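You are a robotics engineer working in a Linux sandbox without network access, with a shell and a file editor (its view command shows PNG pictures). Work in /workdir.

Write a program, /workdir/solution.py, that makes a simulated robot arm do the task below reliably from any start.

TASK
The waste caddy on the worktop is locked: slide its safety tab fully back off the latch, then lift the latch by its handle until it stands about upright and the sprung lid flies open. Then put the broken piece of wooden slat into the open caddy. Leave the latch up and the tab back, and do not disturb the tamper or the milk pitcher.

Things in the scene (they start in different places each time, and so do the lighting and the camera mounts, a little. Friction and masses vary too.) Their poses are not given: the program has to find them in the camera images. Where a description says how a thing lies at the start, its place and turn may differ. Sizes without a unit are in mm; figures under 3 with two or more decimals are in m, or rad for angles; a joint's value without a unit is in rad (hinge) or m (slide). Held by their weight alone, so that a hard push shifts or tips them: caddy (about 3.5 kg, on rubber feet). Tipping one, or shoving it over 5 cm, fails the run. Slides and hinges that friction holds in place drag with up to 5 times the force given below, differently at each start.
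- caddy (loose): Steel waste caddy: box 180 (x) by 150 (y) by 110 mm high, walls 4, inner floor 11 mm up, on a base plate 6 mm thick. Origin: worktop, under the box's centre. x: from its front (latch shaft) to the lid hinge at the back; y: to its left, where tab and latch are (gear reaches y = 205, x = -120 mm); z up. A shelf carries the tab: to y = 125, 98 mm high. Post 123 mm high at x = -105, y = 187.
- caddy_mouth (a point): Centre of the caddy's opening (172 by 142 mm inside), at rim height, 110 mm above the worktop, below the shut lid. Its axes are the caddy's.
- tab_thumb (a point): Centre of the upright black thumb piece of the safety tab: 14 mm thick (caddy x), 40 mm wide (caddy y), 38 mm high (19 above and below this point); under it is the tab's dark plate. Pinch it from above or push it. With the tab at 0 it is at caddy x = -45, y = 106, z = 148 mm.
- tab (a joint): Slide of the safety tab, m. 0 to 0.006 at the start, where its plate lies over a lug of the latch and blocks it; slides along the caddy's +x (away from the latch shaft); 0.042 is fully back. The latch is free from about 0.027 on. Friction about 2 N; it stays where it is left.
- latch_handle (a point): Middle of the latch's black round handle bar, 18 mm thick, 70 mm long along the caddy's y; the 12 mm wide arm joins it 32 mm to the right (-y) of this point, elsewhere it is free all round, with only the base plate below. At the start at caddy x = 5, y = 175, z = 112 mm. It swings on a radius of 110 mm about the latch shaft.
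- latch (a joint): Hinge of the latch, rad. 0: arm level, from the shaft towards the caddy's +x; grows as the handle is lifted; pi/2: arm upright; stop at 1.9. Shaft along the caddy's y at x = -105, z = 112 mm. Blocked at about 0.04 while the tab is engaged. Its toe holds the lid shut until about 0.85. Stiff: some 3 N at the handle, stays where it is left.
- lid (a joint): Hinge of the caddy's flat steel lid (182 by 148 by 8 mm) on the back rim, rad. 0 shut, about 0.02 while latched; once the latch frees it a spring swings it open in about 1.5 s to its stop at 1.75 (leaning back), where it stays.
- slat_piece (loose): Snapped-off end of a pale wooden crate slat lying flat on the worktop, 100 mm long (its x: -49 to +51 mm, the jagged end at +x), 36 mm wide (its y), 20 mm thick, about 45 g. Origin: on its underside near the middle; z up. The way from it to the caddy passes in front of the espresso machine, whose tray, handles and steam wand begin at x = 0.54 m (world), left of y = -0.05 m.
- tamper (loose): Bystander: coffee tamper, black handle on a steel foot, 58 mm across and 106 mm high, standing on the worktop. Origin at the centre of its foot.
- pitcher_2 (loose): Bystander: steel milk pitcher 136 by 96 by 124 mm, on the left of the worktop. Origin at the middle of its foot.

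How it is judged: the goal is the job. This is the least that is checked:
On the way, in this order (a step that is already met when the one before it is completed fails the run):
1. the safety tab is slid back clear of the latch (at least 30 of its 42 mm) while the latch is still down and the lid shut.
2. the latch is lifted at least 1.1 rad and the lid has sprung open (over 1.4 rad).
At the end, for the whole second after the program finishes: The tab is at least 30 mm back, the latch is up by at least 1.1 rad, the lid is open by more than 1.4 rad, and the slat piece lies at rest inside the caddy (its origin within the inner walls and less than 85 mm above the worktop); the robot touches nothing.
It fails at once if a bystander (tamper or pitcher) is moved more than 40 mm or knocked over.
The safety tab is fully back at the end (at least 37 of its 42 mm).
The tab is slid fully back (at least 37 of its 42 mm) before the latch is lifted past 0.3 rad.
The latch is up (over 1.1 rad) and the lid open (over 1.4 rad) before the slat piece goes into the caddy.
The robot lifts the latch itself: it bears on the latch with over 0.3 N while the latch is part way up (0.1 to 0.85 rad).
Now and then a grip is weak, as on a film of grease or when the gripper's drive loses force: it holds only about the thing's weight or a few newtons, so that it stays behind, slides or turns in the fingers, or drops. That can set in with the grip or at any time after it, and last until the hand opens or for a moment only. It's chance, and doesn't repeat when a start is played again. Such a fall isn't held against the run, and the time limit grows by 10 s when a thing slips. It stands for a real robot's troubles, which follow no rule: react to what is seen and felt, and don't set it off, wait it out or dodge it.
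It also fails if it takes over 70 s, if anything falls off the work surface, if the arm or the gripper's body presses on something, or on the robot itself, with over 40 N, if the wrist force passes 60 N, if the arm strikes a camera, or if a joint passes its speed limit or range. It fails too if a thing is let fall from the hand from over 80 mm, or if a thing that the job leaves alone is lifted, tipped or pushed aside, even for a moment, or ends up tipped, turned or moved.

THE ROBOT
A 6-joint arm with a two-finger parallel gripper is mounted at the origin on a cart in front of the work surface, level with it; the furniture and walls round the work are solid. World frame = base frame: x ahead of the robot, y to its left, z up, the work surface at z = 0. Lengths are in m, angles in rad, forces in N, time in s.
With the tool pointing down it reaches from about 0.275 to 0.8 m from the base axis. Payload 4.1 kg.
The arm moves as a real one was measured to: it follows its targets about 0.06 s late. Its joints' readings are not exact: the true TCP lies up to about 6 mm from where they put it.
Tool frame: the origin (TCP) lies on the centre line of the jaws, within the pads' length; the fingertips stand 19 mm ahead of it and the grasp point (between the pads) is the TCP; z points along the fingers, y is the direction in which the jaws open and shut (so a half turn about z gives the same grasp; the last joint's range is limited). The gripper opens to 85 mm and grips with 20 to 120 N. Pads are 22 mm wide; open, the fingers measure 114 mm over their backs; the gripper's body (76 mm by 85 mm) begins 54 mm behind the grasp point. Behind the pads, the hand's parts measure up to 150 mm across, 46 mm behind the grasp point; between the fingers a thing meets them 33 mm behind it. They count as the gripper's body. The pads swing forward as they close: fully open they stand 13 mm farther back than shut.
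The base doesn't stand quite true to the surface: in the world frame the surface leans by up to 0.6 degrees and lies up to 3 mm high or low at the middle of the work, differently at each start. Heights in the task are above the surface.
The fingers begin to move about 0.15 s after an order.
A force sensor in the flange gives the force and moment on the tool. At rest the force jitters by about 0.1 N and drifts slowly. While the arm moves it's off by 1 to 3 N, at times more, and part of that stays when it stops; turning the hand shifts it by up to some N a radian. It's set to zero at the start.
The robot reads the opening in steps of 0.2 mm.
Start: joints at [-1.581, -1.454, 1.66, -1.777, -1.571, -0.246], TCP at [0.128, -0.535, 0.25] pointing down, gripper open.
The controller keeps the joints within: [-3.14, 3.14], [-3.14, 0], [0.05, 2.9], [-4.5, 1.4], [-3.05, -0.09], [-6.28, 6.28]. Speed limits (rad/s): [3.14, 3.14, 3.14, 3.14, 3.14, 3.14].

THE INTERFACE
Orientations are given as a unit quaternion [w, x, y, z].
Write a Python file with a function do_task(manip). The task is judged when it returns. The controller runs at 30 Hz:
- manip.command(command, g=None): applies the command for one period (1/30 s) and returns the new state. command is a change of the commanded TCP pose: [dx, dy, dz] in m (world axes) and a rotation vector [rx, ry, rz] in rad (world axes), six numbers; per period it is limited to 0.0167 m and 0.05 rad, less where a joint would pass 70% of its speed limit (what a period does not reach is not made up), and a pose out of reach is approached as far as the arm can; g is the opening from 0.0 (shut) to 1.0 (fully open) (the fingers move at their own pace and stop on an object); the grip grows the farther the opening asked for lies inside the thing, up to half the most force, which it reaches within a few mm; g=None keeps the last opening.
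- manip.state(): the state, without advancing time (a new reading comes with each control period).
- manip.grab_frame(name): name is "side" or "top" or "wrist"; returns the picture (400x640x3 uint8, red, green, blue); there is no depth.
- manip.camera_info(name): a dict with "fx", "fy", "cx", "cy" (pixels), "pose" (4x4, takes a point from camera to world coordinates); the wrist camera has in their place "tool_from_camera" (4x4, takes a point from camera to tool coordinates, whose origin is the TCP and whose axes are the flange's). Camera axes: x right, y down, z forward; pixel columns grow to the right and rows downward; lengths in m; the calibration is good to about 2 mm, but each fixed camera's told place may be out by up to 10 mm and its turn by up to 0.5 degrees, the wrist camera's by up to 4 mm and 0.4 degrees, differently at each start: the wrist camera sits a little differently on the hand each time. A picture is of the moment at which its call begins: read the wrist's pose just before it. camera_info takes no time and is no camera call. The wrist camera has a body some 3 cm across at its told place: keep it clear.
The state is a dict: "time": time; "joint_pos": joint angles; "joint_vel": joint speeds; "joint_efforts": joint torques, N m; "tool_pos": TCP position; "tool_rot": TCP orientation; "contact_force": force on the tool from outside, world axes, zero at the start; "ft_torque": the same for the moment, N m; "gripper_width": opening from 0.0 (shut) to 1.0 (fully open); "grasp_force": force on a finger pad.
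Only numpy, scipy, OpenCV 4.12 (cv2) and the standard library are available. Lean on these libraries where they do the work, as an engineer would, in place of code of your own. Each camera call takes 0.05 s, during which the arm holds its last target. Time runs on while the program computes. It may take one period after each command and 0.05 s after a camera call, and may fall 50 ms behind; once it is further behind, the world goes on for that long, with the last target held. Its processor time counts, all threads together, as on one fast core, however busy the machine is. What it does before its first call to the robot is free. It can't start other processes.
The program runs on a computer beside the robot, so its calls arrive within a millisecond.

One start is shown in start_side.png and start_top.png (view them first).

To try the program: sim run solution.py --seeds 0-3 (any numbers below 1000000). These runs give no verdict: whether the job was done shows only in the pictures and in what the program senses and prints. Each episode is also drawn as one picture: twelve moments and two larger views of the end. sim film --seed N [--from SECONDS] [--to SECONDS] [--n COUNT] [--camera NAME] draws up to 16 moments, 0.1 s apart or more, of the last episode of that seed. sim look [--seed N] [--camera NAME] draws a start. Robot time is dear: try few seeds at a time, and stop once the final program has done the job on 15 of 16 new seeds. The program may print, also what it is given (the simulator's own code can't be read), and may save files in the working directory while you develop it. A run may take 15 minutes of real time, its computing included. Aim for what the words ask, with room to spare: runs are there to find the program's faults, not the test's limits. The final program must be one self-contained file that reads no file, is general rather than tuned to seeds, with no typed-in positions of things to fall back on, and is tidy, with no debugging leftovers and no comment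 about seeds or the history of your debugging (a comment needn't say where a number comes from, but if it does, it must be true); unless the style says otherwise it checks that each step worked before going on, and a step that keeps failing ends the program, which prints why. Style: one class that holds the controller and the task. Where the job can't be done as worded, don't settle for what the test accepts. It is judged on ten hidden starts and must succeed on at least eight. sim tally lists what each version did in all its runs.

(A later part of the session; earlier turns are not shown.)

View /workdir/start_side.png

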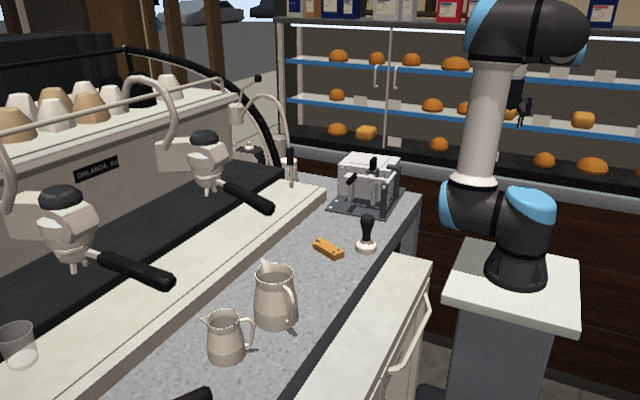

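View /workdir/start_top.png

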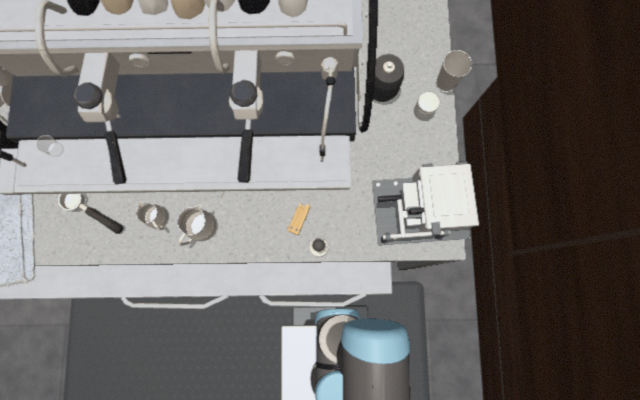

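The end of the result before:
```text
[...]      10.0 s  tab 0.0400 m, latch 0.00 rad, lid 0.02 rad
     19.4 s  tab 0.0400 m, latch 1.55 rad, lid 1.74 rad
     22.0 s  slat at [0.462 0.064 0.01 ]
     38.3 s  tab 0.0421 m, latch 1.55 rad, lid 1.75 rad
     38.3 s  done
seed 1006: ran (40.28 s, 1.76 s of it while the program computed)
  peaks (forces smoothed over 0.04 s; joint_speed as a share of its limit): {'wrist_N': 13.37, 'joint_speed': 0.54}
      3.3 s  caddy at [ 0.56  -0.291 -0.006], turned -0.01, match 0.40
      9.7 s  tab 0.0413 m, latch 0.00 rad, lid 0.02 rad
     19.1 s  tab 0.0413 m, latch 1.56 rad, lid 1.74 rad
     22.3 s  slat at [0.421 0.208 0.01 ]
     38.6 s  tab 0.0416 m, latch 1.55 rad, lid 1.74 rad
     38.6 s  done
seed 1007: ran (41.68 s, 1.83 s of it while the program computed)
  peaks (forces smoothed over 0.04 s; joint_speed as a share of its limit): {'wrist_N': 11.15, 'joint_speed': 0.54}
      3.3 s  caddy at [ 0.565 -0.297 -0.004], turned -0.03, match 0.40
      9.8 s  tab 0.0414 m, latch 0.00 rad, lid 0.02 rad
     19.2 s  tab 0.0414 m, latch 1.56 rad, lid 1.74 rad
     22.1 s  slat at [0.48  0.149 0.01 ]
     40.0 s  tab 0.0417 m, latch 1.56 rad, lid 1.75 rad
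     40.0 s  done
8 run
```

```bash
cd /workdir; sim run solution.py --seeds 1008-1015 | grep -v 'drawn\|printed' | tee f2.log; python3 - <<'E'
import cv2,glob,numpy as np,os
ims=[]
for s in range(1000,1016):
    f=max(glob.glob(f'pics/film_*_{s}.png'),key=os.path.getmtime);i=cv2.imread(f)[675:]
    ims.append(cv2.putText(np.hstack([i[20:400,0:440],i[130:380,700:1140].repeat(1,0)[np.clip(np.arange(380)-60,0,249)]]),str(s),(5,370),0,1,(0,0,255),2))
cv2.imwrite('m.png',cv2.resize(np.vstack([np.hstack(ims[i:i+3]+[0*ims[0]]*(3-len(ims[i:i+3]))) for i in range(0,16,3)]),None,fx=.74,fy=.74,interpolation=cv2.INTER_AREA))
E
```

View /workdir/m.png

```text
seed 1008: ran (39.35 s, 1.77 s of it while the program computed)
  peaks (forces smoothed over 0.04 s; joint_speed as a share of its limit): {'wrist_N': 12.91, 'joint_speed': 0.55}
      3.3 s  caddy at [ 0.569 -0.279  0.002], turned 0.22, match 0.39
      9.7 s  tab 0.0409 m, latch 0.00 rad, lid 0.02 rad
     19.1 s  tab 0.0409 m, latch 1.56 rad, lid 1.73 rad
     22.1 s  slat at [0.432 0.166 0.01 ]
     37.7 s  tab 0.0408 m, latch 1.57 rad, lid 1.73 rad
     37.7 s  done
seed 1009: ran (51.33 s, 1.91 s of it while the program computed)
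  peaks (forces smoothed over 0.04 s; joint_speed as a share of its limit): {'wrist_N': 16.42, 'joint_speed': 0.46}
      3.3 s  caddy at [ 0.567 -0.278 -0.004], turned 0.00, match 0.38
      9.8 s  tab 0.0411 m, latch 0.00 rad, lid 0.02 rad
     19.2 s  tab 0.0411 m, latch 1.57 rad, lid 1.73 rad
     22.3 s  slat at [0.5  0.23 0.01]
     22.3 s  sliding the slat clear by [-0.06  0.    0.  ]
     33.8 s  slat at [0.441 0.23  0.01 ]
     49.6 s  tab 0.0417 m, latch 1.56 rad, lid 1.73 rad
     49.6 s  done
seed 1010: ran (40.11 s, 1.82 s of it while the program computed)
  peaks (forces smoothed over 0.04 s; joint_speed as a share of its limit): {'wrist_N': 16.11, 'joint_speed': 0.53}
      3.2 s  caddy at [ 0.544 -0.266 -0.005], turned 0.21, match 0.42
     10.2 s  tab 0.0415 m, latch 0.00 rad, lid 0.02 rad
     19.6 s  tab 0.0415 m, latch 1.55 rad, lid 1.74 rad
     22.9 s  slat at [0.423 0.278 0.01 ]
     38.4 s  tab 0.0446 m, latch 1.52 rad, lid 1.76 rad
     38.4 s  done
seed 1011: ran (50.8 s, 1.85 s of it while the program computed)
  peaks (forces smoothed over 0.04 s; joint_speed as a share of its limit): {'wrist_N': 14.54, 'joint_speed': 0.44}
      3.3 s  caddy at [ 0.552 -0.29  -0.004], turned -0.06, match 0.36
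     10.3 s  tab 0.0420 m, latch 0.00 rad, lid 0.02 rad
     19.8 s  tab 0.0420 m, latch 1.54 rad, lid 1.75 rad
     23.0 s  slat at [0.505 0.275 0.01 ]
     23.0 s  sliding the slat clear by [-0.06  0.    0.  ]
     33.3 s  slat at [0.445 0.275 0.01 ]
     49.1 s  tab 0.0439 m, latch 1.53 rad, lid 1.76 rad
     49.1 s  done
seed 1012: ran (39.73 s, 1.92 s of it while the program computed)
  peaks (forces smoothed over 0.04 s; joint_speed as a share of its limit): {'wrist_N': 16.36, 'joint_speed': 0.41}
      3.2 s  caddy at [ 0.535 -0.278  0.003], turned 0.18, match 0.41
      9.7 s  tab 0.0417 m, latch 0.00 rad, lid 0.02 rad
     19.1 s  tab 0.0417 m, latch 1.54 rad, lid 1.74 rad
     22.2 s  slat at [0.397 0.195 0.01 ]
     38.0 s  tab 0.0415 m, latch 1.55 rad, lid 1.74 rad
     38.0 s  done
seed 1013: ran (40.02 s, 1.77 s of it while the program computed)
  peaks (forces smoothed over 0.04 s; joint_speed as a share of its limit): {'wrist_N': 18.1, 'joint_speed': 0.42}
      3.1 s  caddy at [ 0.55  -0.325 -0.006], turned 0.05, match 0.43
      9.7 s  tab 0.0422 m, latch 0.00 rad, lid 0.02 rad
     19.1 s  tab 0.0422 m, latch 1.54 rad, lid 1.76 rad
     22.1 s  slat at [0.441 0.154 0.01 ]
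     38.3 s  tab 0.0441 m, latch 1.53 rad, lid 1.76 rad
     38.3 s  done
seed 1014: ran (42.25 s, 1.9 s of it while the program computed)
  peaks (forces smoothed over 0.04 s; joint_speed as a share of its limit): {'wrist_N': 12.25, 'joint_speed': 0.55}
      3.2 s  caddy at [ 0.554 -0.276 -0.002], turned 0.22, match 0.39
     10.0 s  tab 0.0414 m, latch 0.00 rad, lid 0.02 rad
     19.4 s  tab 0.0414 m, latch 1.56 rad, lid 1.75 rad
     22.7 s  slat at [0.457 0.259 0.01 ]
     40.5 s  tab 0.0422 m, latch 1.55 rad, lid 1.75 rad
     40.5 s  done
seed 1015: ran (48.53 s, 1.97 s of it while the program computed)
  peaks (forces smoothed over 0.04 s; joint_speed as a share of its limit): {'wrist_N': 15.49, 'joint_speed': 0.53}
      3.2 s  caddy at [ 0.524 -0.288 -0.001], turned -0.06, match 0.37
     10.4 s  tab 0.0412 m, latch 0.00 rad, lid 0.02 rad
     19.9 s  tab 0.0412 m, latch 1.56 rad, lid 1.74 rad
     22.6 s  slat at [0.429 0.119 0.01 ]
     22.6 s  sliding the slat clear by [0.011 0.028 0.   ]
     30.4 s  slat at [0.441 0.147 0.01 ]
     46.8 s  tab 0.0406 m, latch 1.56 rad, lid 1.73 rad
     46.8 s  done
8 run
```

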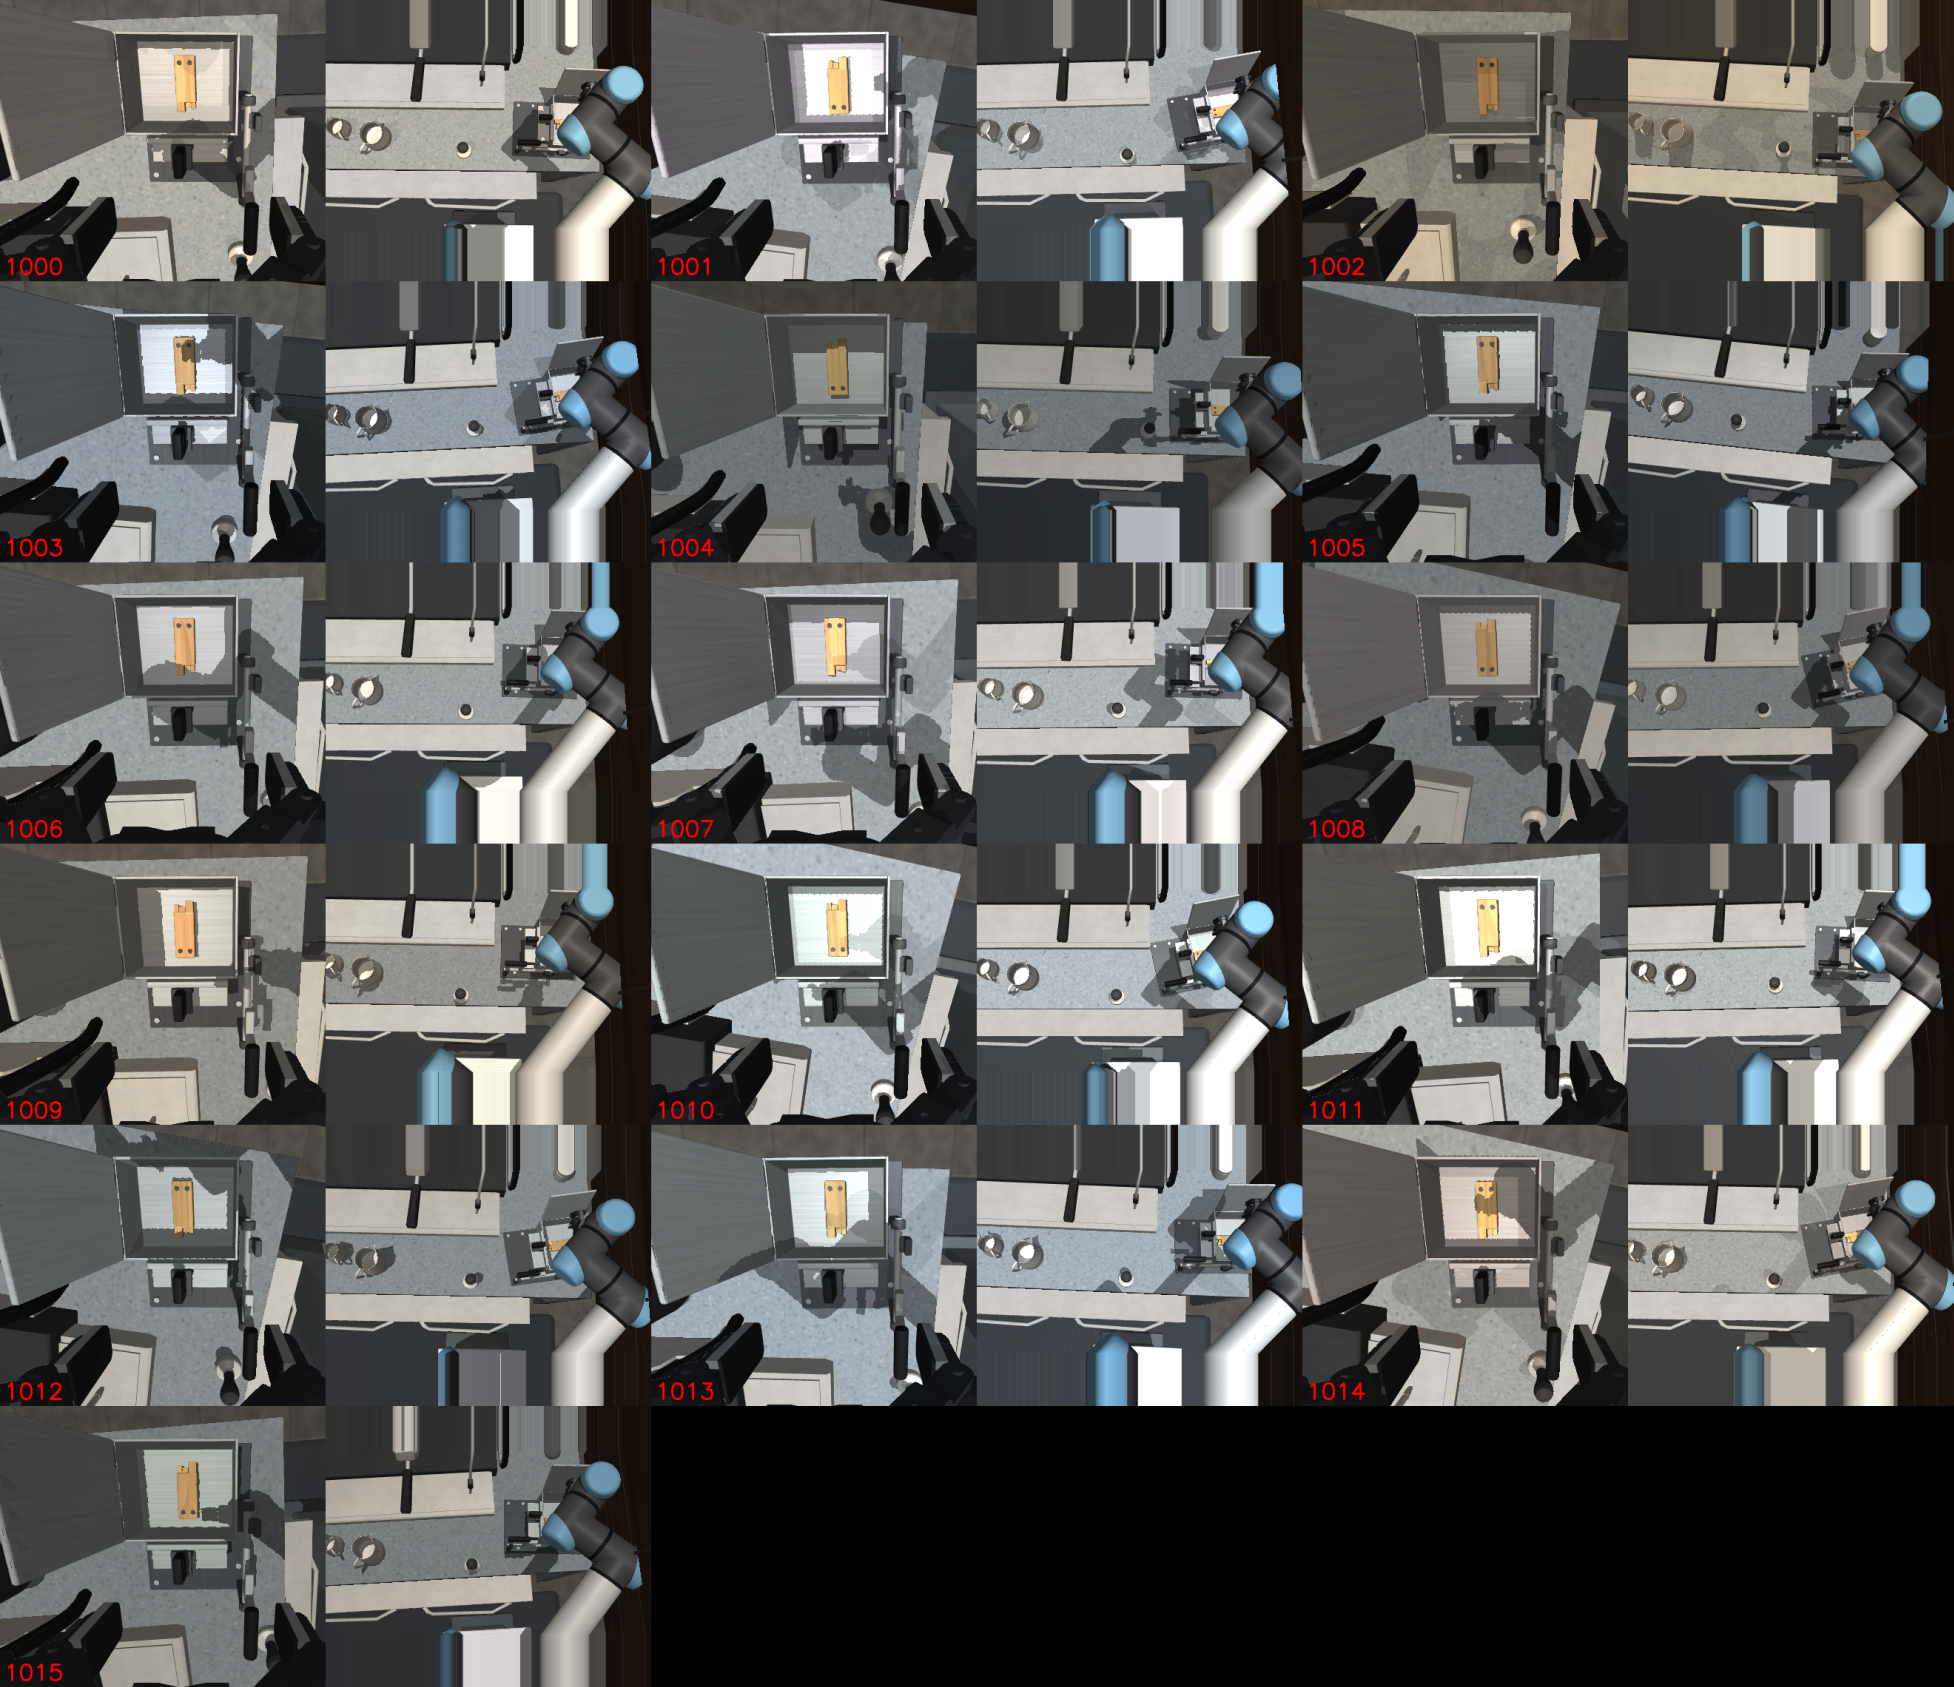

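```bash
cd /workdir; for s in $(seq 1000 1015); do sim film --seed $s --n 2 --camera top | cut -d' ' -f2; done > l2.txt; python3 - <<'E'
import cv2,numpy as np
o=[]
for f in open('l2.txt'):
    i=cv2.imread(f.strip(),0);h,w=i.shape
    if not o: print(i.shape)
    a,b=i[:,:w//2],i[:,w//2:];o.append(cv2.resize(np.dstack([a,a,b])[int(h*.38):int(h*.72),int(w*.08):int(w*.36)],(630,290),interpolation=cv2.INTER_CUBIC))
o+=[0*o[0]]*2
cv2.imwrite('m.png',np.vstack([np.hstack(o[i:i+3]) for i in range(0,18,3)]))
E
md5sum solution.py; sim tally | tail -25; grep -in 'seed\|debug\|open(' solution.py; wc -l solution.py
```

View /workdir/m.png

```text
(450, 1200)
b8f3a0f33cfbe902cd041e87538fde55  solution.py
versions 1-4: 8 runs
version 5, dev.py: 3 runs, on seeds 12,20,51; peak wrist force 17 N, highest fall 0 mm, largest shift of a thing to be left alone 0 mm
version 6, dev.py: 8 runs, on seeds 200-207; peak wrist force 22 N, highest fall 0 mm, largest shift of a thing to be left alone 0 mm
version 7, dev.py: 1 runs, on seeds 204; peak wrist force 11 N, highest fall 0 mm, largest shift of a thing to be left alone 0 mm
version 8, dev.py: 1 runs, on seeds 201; peak wrist force 21 N, highest fall 116 mm, largest shift of a thing to be left alone 0 mm
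version 9, dev.py: 1 runs, on seeds 207; peak wrist force 14 N, highest fall 202 mm, largest shift of a thing to be left alone 0 mm
version 10, dev.py: 1 runs, on seeds 207; peak wrist force 21 N, highest fall 221 mm, largest shift of a thing to be left alone 0 mm
version 11, dev.py: 1 runs, on seeds 203; peak wrist force 19 N, highest fall 107 mm, largest shift of a thing to be left alone 0 mm
version 12, dev.py: 1 runs, on seeds 203; peak wrist force 20 N, highest fall 122 mm, largest shift of a thing to be left alone 0 mm
version 13, dev.py: 1 runs, on seeds 203; peak wrist force 16 N, highest fall 0 mm, largest shift of a thing to be left alone 0 mm
version 14, dev.py: 1 runs, on seeds 203; peak wrist force 16 N, highest fall 0 mm, largest shift of a thing to be left alone 0 mm
version 15, dev.py: 1 runs, on seeds 202; peak wrist force 14 N, highest fall 0 mm, largest shift of a thing to be left alone 0 mm
version 16, solution.py as it stands: 16 runs, on seeds 1000-1015; peak wrist force 18 N, highest fall 0 mm, largest shift of a thing to be left alone 0 mm
106:        if not self.caddy_is_open():
157:    def caddy_is_open(self):
202:        return self.caddy_is_open()
779 solution.py
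```

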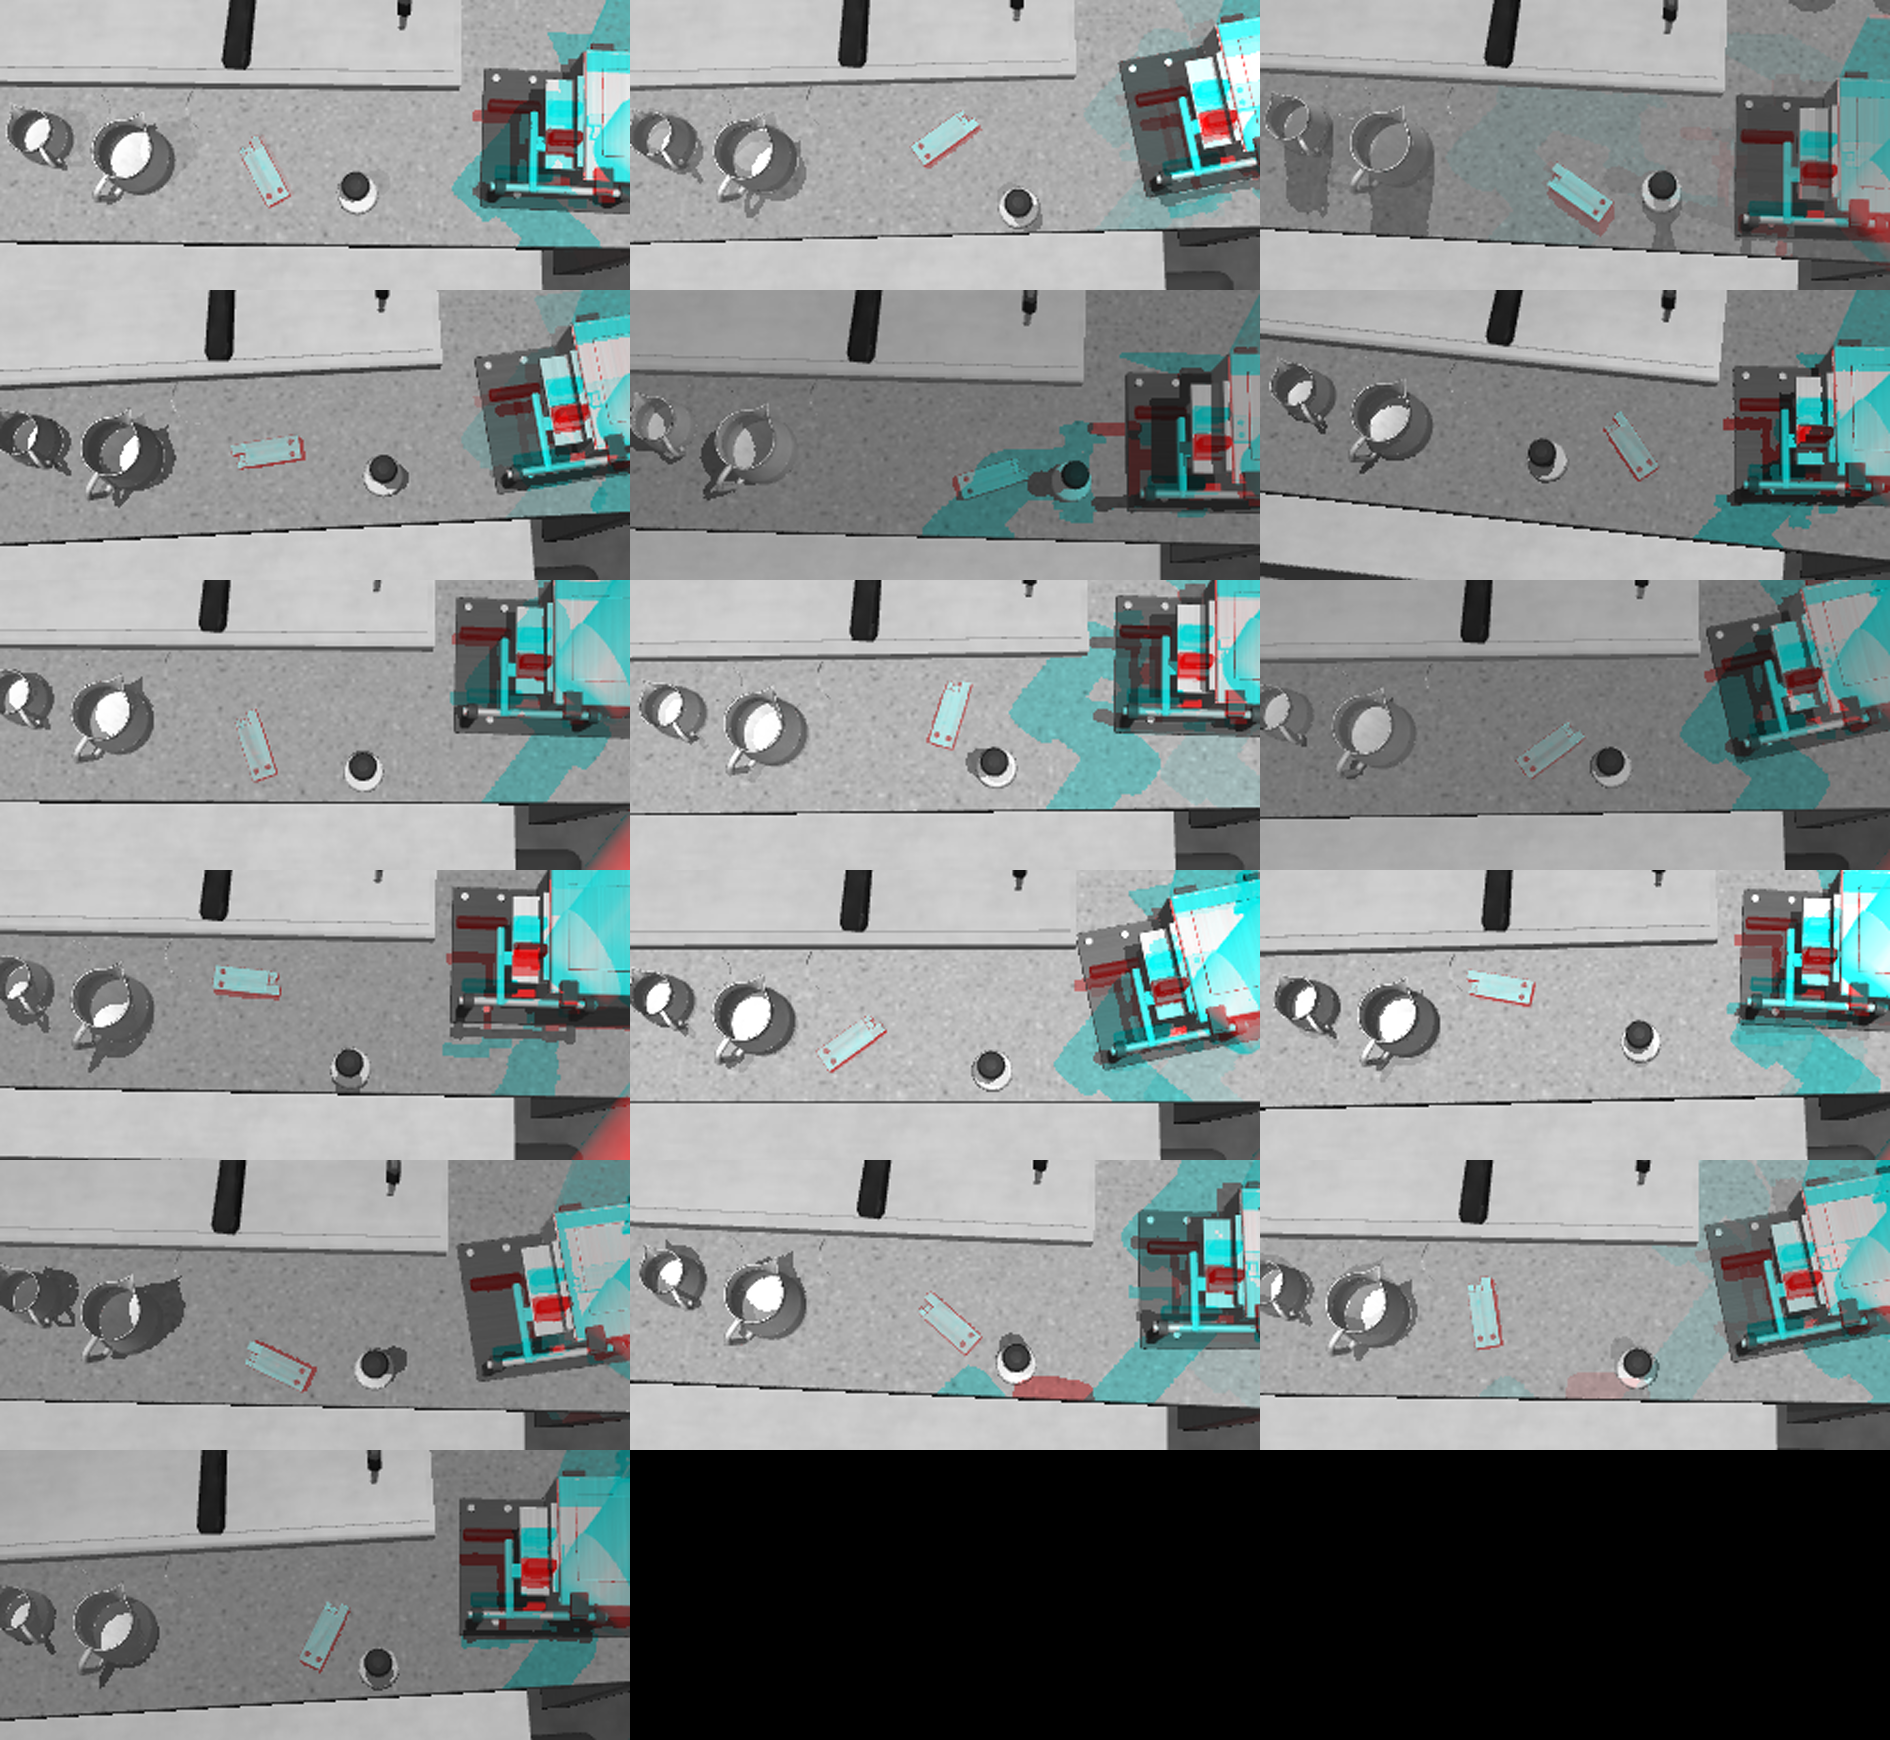

